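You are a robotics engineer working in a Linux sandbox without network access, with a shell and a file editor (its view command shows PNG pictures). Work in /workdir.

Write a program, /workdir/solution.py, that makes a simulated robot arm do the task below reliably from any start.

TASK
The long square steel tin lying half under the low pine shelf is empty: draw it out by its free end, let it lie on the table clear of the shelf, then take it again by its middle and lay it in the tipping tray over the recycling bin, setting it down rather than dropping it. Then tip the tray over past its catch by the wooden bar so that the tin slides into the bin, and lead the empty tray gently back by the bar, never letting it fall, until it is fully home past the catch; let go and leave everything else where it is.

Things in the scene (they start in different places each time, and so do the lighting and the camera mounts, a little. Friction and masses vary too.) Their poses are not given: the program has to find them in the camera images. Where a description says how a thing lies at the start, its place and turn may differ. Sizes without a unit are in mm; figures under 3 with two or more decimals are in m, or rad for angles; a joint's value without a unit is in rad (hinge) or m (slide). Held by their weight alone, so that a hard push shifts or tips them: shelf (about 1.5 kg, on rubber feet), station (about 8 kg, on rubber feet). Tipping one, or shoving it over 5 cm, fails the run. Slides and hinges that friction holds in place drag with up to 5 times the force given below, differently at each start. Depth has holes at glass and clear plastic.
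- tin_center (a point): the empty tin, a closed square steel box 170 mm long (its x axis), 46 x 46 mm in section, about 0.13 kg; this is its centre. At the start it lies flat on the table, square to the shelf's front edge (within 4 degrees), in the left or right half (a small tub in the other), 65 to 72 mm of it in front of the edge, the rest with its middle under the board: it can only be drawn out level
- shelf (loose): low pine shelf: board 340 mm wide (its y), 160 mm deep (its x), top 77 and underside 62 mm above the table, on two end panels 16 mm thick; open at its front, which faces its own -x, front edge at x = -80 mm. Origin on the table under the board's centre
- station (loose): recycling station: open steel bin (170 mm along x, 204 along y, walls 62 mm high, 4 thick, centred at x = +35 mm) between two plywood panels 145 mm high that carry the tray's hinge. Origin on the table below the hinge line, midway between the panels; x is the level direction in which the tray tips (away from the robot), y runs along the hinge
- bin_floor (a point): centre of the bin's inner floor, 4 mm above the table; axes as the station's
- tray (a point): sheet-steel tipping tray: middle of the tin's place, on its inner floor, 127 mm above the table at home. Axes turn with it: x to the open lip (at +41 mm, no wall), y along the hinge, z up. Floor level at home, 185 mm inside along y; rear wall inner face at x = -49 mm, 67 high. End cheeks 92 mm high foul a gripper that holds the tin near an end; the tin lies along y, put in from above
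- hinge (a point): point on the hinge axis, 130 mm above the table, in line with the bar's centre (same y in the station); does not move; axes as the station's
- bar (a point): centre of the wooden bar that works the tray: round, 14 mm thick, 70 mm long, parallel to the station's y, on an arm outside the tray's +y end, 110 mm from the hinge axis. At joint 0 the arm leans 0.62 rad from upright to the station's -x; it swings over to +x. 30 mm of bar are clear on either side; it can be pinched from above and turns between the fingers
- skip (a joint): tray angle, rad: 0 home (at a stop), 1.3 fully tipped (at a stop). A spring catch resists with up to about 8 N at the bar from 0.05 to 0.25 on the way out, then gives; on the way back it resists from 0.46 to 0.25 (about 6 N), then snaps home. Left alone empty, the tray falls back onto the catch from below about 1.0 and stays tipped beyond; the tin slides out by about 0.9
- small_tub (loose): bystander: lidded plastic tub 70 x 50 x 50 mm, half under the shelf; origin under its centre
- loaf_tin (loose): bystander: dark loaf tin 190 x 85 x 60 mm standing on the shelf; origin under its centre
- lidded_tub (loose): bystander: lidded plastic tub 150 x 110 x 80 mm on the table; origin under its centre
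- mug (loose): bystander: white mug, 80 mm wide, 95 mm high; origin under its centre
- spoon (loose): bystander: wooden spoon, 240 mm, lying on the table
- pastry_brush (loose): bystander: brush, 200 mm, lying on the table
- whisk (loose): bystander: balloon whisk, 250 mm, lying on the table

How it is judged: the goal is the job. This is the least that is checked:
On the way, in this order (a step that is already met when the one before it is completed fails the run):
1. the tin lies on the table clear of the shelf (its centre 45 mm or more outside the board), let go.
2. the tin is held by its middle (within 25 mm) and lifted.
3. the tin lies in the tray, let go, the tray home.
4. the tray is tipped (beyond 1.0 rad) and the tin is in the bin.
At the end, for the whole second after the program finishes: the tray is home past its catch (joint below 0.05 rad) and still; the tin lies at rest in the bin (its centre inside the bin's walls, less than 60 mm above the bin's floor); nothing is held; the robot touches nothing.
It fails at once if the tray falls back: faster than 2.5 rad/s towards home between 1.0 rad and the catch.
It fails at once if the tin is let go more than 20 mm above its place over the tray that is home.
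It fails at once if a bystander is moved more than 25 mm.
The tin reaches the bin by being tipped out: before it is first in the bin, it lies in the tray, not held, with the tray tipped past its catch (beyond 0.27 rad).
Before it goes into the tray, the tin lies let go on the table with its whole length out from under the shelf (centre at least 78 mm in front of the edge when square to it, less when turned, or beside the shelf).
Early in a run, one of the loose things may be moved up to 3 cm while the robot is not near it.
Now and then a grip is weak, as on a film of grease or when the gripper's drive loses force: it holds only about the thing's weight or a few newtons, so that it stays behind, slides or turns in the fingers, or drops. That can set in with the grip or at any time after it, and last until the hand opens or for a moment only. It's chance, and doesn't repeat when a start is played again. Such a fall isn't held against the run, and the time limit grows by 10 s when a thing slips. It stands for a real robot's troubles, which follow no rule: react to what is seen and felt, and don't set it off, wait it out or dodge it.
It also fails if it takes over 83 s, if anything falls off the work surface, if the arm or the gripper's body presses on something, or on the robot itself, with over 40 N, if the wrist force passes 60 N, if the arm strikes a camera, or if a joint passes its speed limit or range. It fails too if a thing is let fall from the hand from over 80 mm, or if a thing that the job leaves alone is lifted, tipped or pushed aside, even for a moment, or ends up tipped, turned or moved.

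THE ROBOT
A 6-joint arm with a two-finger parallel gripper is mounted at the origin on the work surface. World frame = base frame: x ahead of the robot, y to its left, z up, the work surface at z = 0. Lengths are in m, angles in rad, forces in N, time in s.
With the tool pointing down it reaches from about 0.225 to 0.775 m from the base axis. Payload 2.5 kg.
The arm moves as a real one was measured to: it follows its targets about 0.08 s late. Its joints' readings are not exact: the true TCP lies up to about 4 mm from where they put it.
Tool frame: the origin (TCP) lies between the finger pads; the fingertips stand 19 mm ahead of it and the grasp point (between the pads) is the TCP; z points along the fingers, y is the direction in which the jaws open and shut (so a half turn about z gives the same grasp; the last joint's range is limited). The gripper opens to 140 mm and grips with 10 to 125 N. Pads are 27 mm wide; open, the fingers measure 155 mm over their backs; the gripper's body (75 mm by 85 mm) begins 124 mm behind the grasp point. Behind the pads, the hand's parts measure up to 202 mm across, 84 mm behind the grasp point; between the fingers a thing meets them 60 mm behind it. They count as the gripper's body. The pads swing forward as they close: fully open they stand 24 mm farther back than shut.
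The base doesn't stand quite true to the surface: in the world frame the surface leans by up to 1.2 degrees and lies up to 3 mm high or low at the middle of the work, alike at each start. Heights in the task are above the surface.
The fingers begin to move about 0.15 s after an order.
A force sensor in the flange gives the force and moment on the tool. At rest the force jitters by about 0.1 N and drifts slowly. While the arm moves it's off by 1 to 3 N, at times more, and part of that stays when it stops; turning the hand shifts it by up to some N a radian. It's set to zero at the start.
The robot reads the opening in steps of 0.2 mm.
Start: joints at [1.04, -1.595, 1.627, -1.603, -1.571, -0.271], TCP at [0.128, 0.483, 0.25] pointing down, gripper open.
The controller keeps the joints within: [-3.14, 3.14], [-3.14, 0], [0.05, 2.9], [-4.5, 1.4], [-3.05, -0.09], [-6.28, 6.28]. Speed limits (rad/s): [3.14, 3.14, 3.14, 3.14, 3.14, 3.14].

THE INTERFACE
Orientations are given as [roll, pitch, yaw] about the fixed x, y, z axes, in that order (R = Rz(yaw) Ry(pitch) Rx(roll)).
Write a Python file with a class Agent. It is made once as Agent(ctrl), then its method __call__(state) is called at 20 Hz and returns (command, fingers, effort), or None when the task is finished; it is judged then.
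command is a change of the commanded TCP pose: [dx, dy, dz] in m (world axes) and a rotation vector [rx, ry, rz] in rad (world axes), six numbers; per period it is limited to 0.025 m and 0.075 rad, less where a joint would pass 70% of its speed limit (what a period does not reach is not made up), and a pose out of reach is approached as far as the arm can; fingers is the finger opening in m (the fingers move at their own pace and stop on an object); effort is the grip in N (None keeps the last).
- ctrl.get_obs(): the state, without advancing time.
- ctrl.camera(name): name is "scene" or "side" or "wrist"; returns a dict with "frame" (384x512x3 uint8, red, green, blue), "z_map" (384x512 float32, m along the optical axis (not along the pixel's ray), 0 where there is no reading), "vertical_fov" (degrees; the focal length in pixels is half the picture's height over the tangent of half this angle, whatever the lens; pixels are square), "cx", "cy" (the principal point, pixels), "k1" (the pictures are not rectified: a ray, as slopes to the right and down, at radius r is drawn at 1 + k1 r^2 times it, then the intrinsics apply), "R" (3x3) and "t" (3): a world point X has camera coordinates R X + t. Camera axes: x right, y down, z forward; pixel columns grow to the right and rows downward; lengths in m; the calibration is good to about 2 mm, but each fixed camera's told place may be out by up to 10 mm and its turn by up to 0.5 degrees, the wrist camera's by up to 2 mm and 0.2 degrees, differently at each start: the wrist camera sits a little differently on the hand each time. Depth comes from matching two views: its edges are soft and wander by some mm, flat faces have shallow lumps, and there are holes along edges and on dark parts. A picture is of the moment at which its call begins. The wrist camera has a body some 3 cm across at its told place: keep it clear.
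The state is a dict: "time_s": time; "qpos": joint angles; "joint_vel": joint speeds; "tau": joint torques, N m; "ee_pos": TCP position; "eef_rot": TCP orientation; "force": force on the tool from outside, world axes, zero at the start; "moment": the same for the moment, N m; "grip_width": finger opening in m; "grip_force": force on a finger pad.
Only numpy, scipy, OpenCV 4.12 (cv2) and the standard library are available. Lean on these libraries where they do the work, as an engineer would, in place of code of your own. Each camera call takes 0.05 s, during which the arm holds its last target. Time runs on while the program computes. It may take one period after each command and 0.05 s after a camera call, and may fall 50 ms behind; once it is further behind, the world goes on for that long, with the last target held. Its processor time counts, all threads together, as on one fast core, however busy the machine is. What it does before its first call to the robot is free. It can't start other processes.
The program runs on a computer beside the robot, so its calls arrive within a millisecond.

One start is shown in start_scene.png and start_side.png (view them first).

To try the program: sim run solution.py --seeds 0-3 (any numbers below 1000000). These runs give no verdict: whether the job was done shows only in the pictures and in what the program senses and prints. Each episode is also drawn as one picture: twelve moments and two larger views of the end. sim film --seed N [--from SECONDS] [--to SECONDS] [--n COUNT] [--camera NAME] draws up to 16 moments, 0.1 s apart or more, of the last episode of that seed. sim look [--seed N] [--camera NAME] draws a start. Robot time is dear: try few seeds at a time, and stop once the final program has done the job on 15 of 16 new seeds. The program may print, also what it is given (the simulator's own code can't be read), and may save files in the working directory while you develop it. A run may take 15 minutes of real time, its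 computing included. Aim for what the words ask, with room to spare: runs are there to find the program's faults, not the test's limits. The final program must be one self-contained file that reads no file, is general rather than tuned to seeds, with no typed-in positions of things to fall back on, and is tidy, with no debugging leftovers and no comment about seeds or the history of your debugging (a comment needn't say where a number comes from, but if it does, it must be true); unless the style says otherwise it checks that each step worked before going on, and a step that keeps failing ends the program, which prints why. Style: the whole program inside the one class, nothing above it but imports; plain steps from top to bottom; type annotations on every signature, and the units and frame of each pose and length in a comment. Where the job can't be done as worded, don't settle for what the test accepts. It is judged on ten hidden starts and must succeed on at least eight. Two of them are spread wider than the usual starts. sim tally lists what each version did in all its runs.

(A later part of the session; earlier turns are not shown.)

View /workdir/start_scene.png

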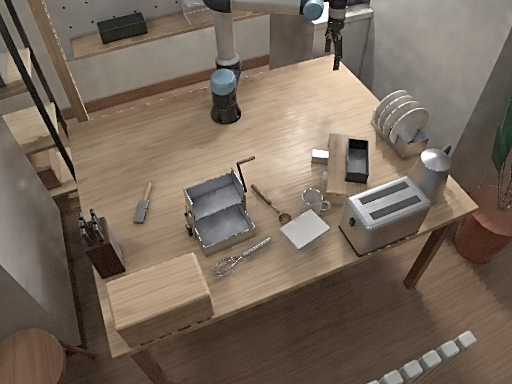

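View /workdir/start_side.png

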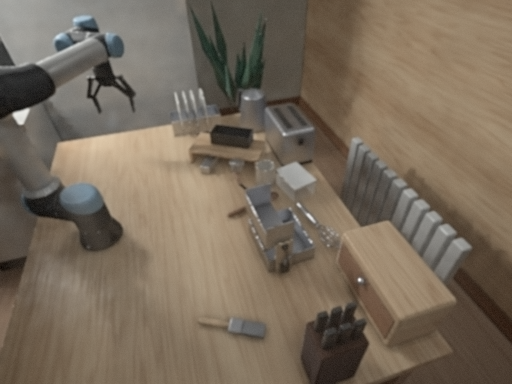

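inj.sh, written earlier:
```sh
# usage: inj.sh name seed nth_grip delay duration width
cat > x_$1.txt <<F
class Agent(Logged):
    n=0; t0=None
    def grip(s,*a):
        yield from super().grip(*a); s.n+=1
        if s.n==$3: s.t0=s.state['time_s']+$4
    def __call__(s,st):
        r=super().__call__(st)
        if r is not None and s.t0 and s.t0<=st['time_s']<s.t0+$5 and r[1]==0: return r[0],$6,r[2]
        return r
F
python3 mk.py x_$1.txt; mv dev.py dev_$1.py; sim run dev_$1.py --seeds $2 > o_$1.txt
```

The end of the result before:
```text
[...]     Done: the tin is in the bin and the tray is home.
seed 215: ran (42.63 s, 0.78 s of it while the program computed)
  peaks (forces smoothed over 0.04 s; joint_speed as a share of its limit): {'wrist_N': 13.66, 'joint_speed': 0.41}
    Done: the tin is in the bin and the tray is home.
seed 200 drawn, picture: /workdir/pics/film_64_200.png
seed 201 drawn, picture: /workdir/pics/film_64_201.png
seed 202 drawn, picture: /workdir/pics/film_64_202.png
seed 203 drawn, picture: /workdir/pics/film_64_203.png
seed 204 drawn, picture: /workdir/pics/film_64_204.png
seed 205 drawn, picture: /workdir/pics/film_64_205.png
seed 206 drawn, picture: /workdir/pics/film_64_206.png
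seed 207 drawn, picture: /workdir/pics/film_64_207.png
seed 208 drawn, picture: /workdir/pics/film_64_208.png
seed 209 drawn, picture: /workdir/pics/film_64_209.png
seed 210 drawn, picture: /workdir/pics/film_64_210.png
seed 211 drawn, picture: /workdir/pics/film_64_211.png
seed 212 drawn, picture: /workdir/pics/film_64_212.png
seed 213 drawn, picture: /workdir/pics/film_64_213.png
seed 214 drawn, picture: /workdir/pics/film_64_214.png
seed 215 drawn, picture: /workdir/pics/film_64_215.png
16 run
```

```bash
cd /workdir; python3 - <<'E'
import cv2,numpy as np
W=[];D=[]
for s in range(200,216):
    im=cv2.imread(f'pics/film_64_{s}.png')
    w=cv2.resize(im[675:,:600],(480,360)); cv2.putText(w,str(s),(400,30),0,.9,(0,255,255),2); W.append(w)
    a=im[0:225,0:300]; b=im[450:675,900:1200]
    g=lambda x: cv2.resize(cv2.cvtColor(x,cv2.COLOR_BGR2GRAY)[65:185,55:275],None,fx=2.2,fy=2.2,interpolation=cv2.INTER_CUBIC)
    d=np.dstack([g(a),g(a),g(b)]); cv2.putText(d,str(s),(5,20),0,.7,(0,255,255),2); D.append(d)
for n,L in (('m0',W),('m1',D)): cv2.imwrite(n+'.png',np.vstack([np.hstack(L[i:i+4]) for i in range(0,16,4)]))
E
sim film --seed 207 --from 19.3 --to 21.3 --n 8 --camera side; sim film --seed 209 --from 18 --to 20 --n 8 --camera side; python3 -c "
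import cv2,numpy as np,glob
cv2.imwrite('m.png',np.vstack([cv2.imread(glob.glob(f'pics/part_*_{s}.png')[-1]) for s in (207,209)]))"; sim tally | tail -25
```

View /workdir/m0.png

View /workdir/m1.png

View /workdir/m.png

```text
picture: /workdir/pics/part_6_207.png
picture: /workdir/pics/part_7_209.png
versions 1-6: 17 runs
version 7, dev_b.py: 1 runs, on seeds 8; peak wrist force 14 N, highest fall 89 mm, largest shift of a thing to be left alone 0 mm
version 8, dev_c.py: 1 runs, on seeds 9; peak wrist force 16 N, highest fall 45 mm, largest shift of a thing to be left alone 0 mm
version 9, dev_a.py: 1 runs, on seeds 7; peak wrist force 14 N, highest fall 152 mm, largest shift of a thing to be left alone 54 mm
version 10, dev_b.py: 1 runs, on seeds 10; peak wrist force 8 N, highest fall 250 mm, largest shift of a thing to be left alone 0 mm
version 11, dev_c.py: 1 runs, on seeds 11; peak wrist force 26 N, highest fall 56 mm, largest shift of a thing to be left alone 0 mm
version 12, dev_b.py: 1 runs, on seeds 10; peak wrist force 35 N, highest fall 143 mm, largest shift of a thing to be left alone 0 mm
version 13, dev_a.py: 1 runs, on seeds 12; peak wrist force 15 N, highest fall 200 mm, largest shift of a thing to be left alone 0 mm
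version 14, dev_c.py: 1 runs, on seeds 13; peak wrist force 13 N, highest fall 63 mm, largest shift of a thing to be left alone 0 mm
version 15, dev.py: 20 runs, on seeds 100-119; peak wrist force 66 N, highest fall 0 mm, largest shift of a thing to be left alone 0 mm
version 16, dev.py: 1 runs, on seeds 118; peak wrist force 2 N, highest fall 0 mm, largest shift of a thing to be left alone 0 mm
version 17, dev.py: 2 runs, on seeds 104,118; peak wrist force 14 N, highest fall 47 mm, largest shift of a thing to be left alone 0 mm
version 18, solution.py as it stands: 16 runs, on seeds 200-215; peak wrist force 14 N, highest fall 65 mm, largest shift of a thing to be left alone 0 mm
```

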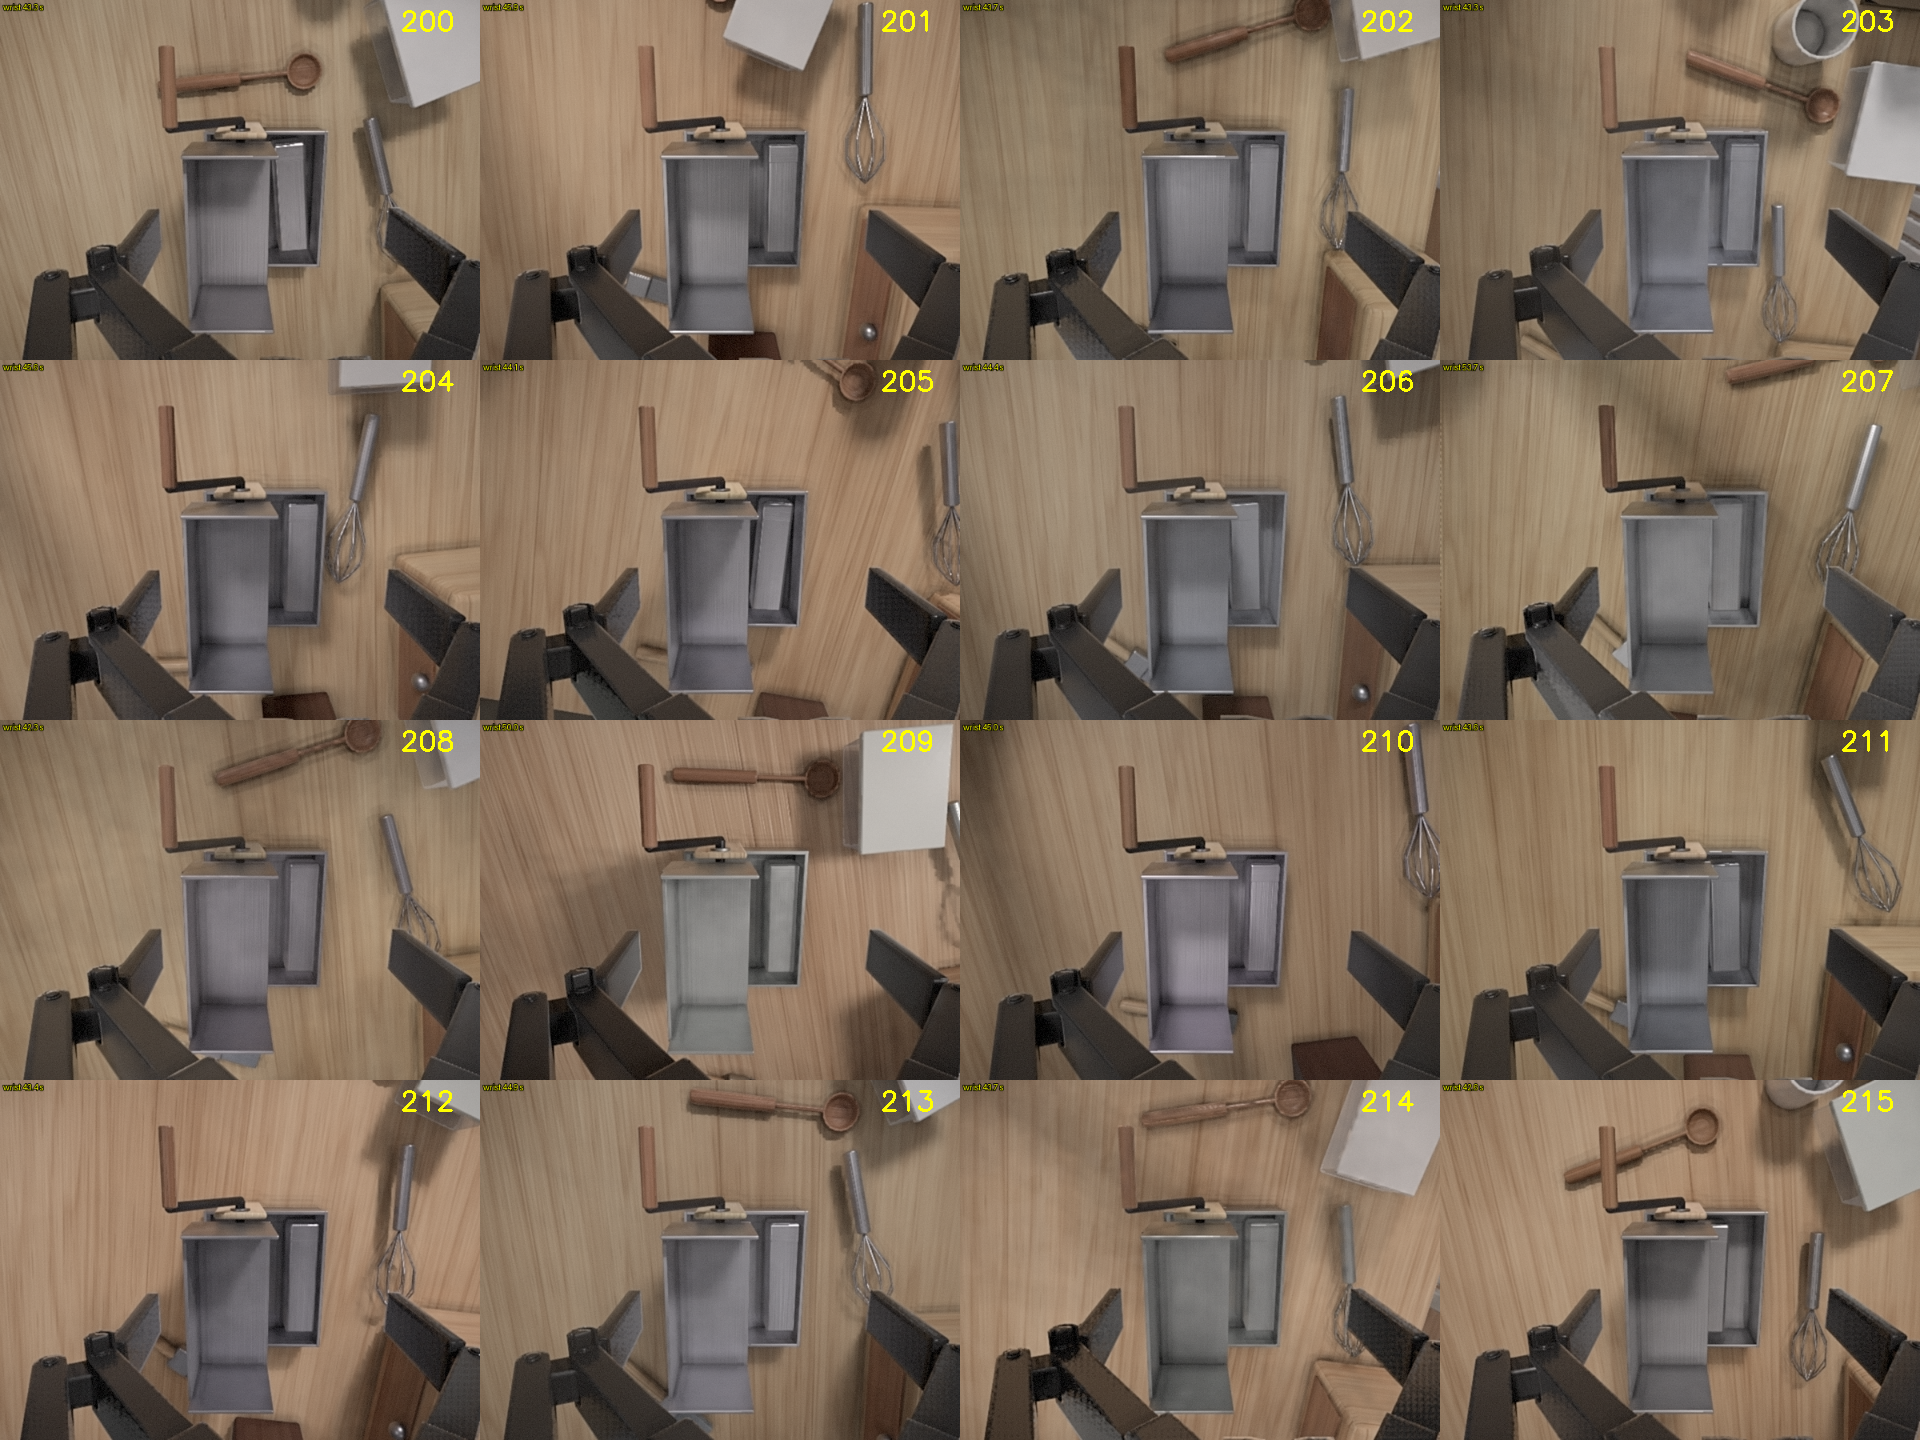

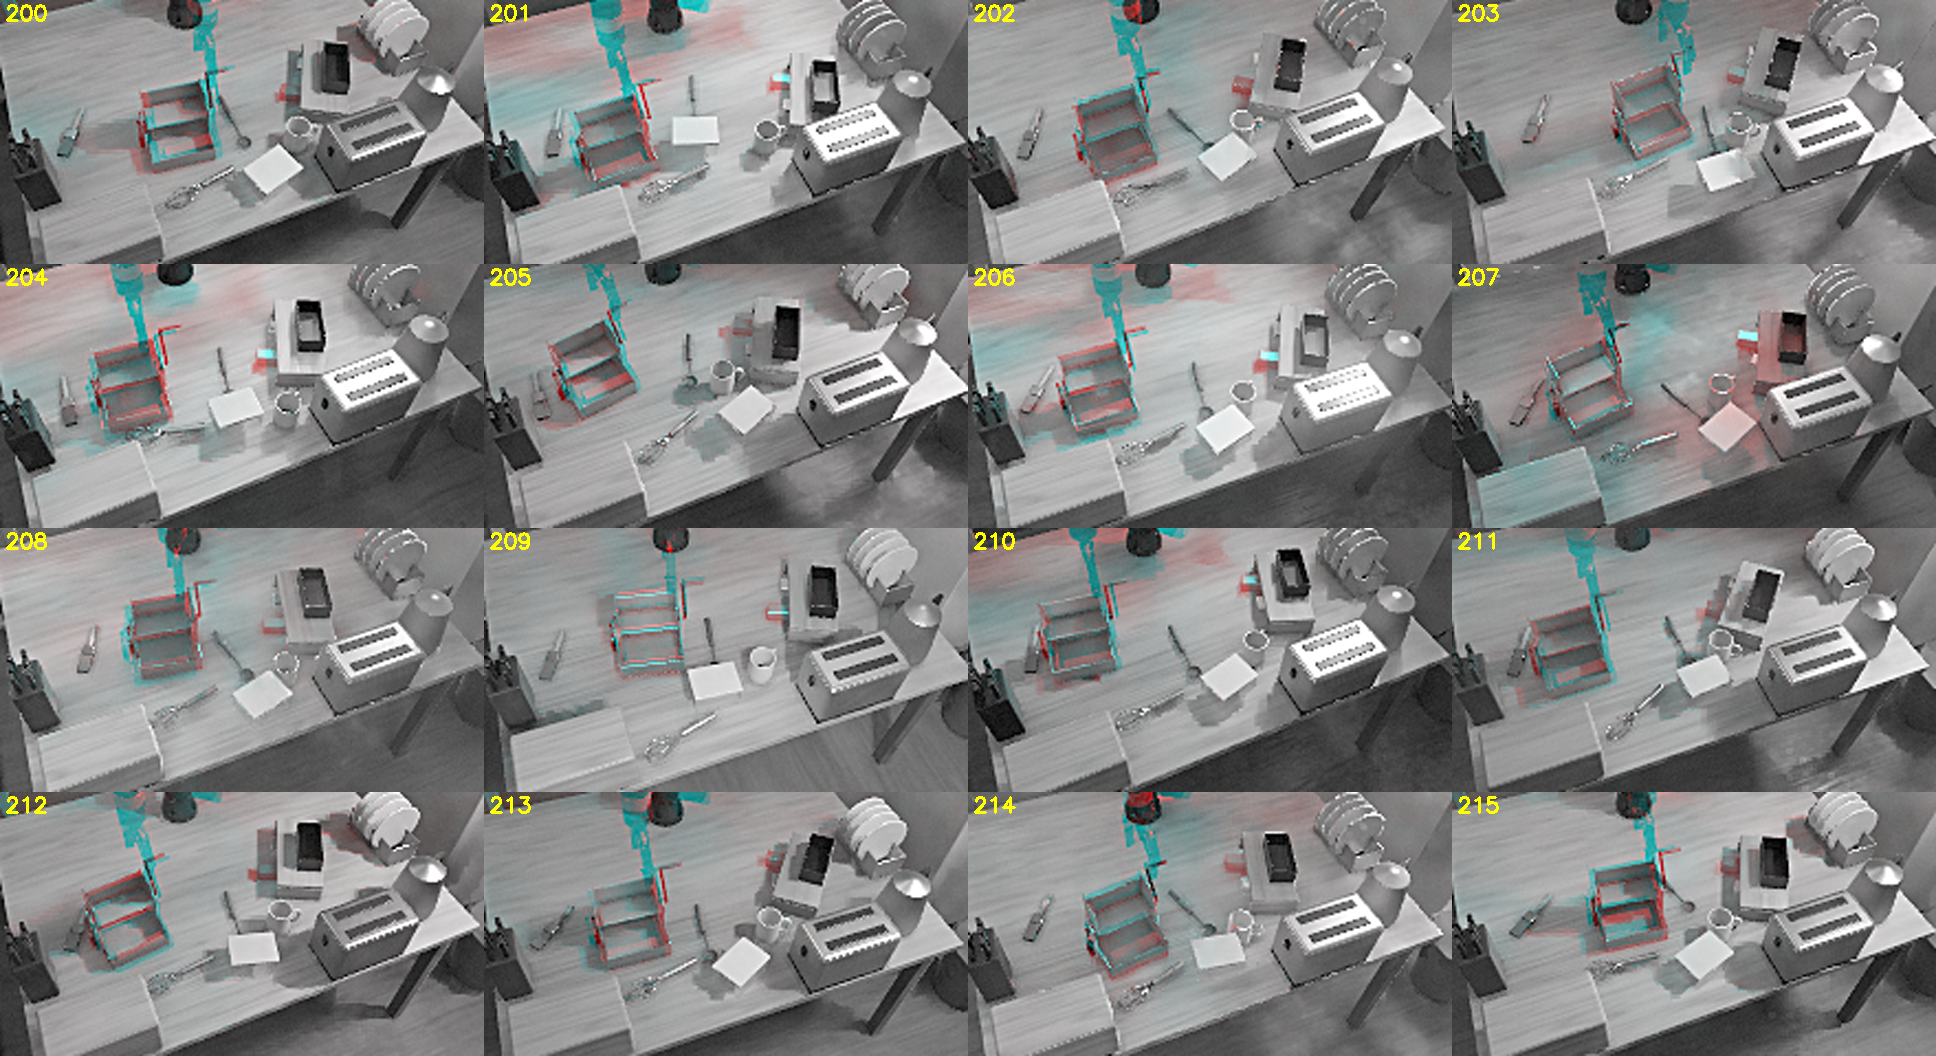

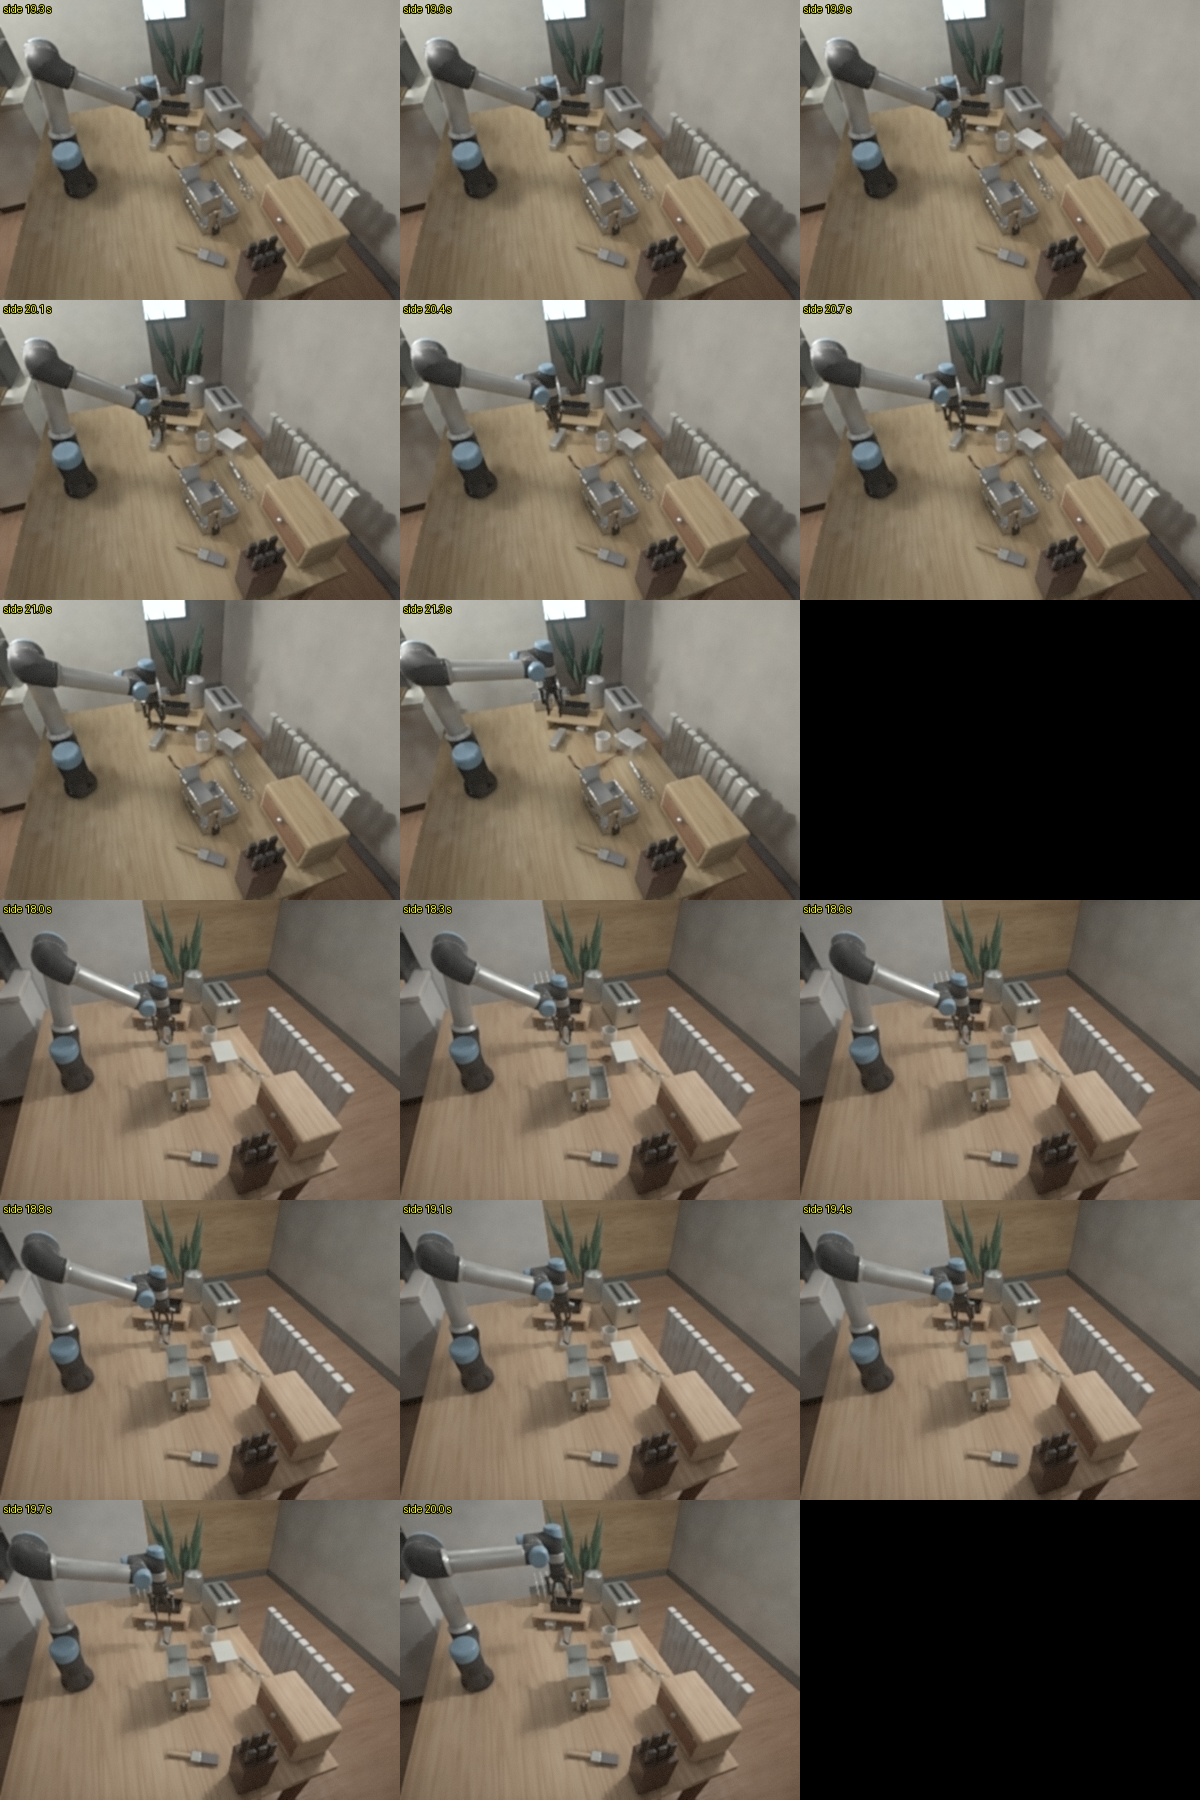

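```bash
cd /workdir; for s in 201 204 208 215; do sim film --seed $s --from 0 --to 15 --n 16 --camera scene; done; python3 - <<'E'
import cv2,numpy as np,glob
for s in (201,204,208,215):
    im=cv2.imread(glob.glob(f'pics/part_*_{s}.png')[-1]); H,W=im.shape[0]//4,im.shape[1]//4
    T=[cv2.cvtColor(im[i*H:(i+1)*H,j*W:(j+1)*W],cv2.COLOR_BGR2GRAY).astype(np.float32) for i in range(4) for j in range(4)]
    f=cv2.cvtColor(cv2.imread(f'pics/film_64_{s}.png')[450:675,900:1200],cv2.COLOR_BGR2GRAY).astype(np.float32)
    x,y={201:(112,128),204:(113,125),208:(130,122),215:(138,120)}[s]
    def sh(a):
        r=cv2.matchTemplate(a[y-18:y+24,x-28:x+28],T[0][y-8:y+14,x-18:x+18],cv2.TM_CCOEFF_NORMED); r=cv2.resize(r,None,fx=5,fy=5,interpolation=cv2.INTER_CUBIC)
        p=cv2.minMaxLoc(r)[3]; return '%.1f,%.1f'%((p[0]-52)/5,(p[1]-52)/5)
    print(s,[sh(t) for t in T],'end',sh(f))
E
```

```text
picture: /workdir/pics/part_8_201.png
picture: /workdir/pics/part_9_204.png
picture: /workdir/pics/part_10_208.png
picture: /workdir/pics/part_11_215.png
201 ['0.0,0.0', '0.0,0.0', '0.0,0.0', '0.0,0.0', '0.0,0.0', '-3.0,-0.2', '-3.2,-0.2', '-3.0,-0.2', '-3.2,-0.2', '-3.0,-0.2', '-3.2,-0.2', '-3.2,-0.2', '-3.0,-0.2', '-3.0,-0.2', '-3.0,-0.2', '-3.2,-0.2'] end -3.2,-0.2
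204 ['0.0,0.0', '0.0,0.0', '0.0,0.0', '-2.2,2.8', '-2.2,2.8', '-2.2,2.8', '-2.2,2.8', '-2.2,2.8', '-2.2,2.8', '-2.2,2.8', '-2.2,3.0', '-2.2,2.8', '-2.2,2.8', '-2.2,2.8', '-2.2,2.8', '-2.2,2.8'] end -2.2,2.8
208 ['0.0,0.0', '0.0,0.0', '0.0,0.0', '-3.0,2.8', '-3.0,2.6', '-3.0,2.6', '-3.0,2.6', '-3.0,2.6', '-3.0,2.6', '-3.0,2.6', '-3.0,2.6', '-3.0,2.6', '-3.0,2.6', '-3.0,2.6', '-3.0,2.6', '-3.0,2.6'] end -3.0,2.6
215 ['0.0,0.0', '-2.8,-1.2', '-2.8,-1.2', '-2.8,-1.2', '-2.8,-1.2', '-2.8,-1.2', '-2.8,-1.2', '-2.8,-1.2', '-2.8,-1.2', '-2.8,-1.2', '-2.8,-1.2', '-2.8,-1.2', '-2.8,-1.2', '-2.8,-1.2', '-2.8,-1.2', '-2.8,-1.2'] end -2.8,-1.2
```

```bash
cd /workdir; rm -rf d __pycache__ cap?.py dev*.py ed.py inj.sh m*.png mc.py mk.py o_?.txt off*.py p?.py u.py v.py x_?.txt; ls; sim tally | tail -1
```

```text
pics
solution.py
start_scene.png
start_side.png
version 18, solution.py as it stands: 16 runs, on seeds 200-215; peak wrist force 14 N, highest fall 65 mm, largest shift of a thing to be left alone 0 mm
```

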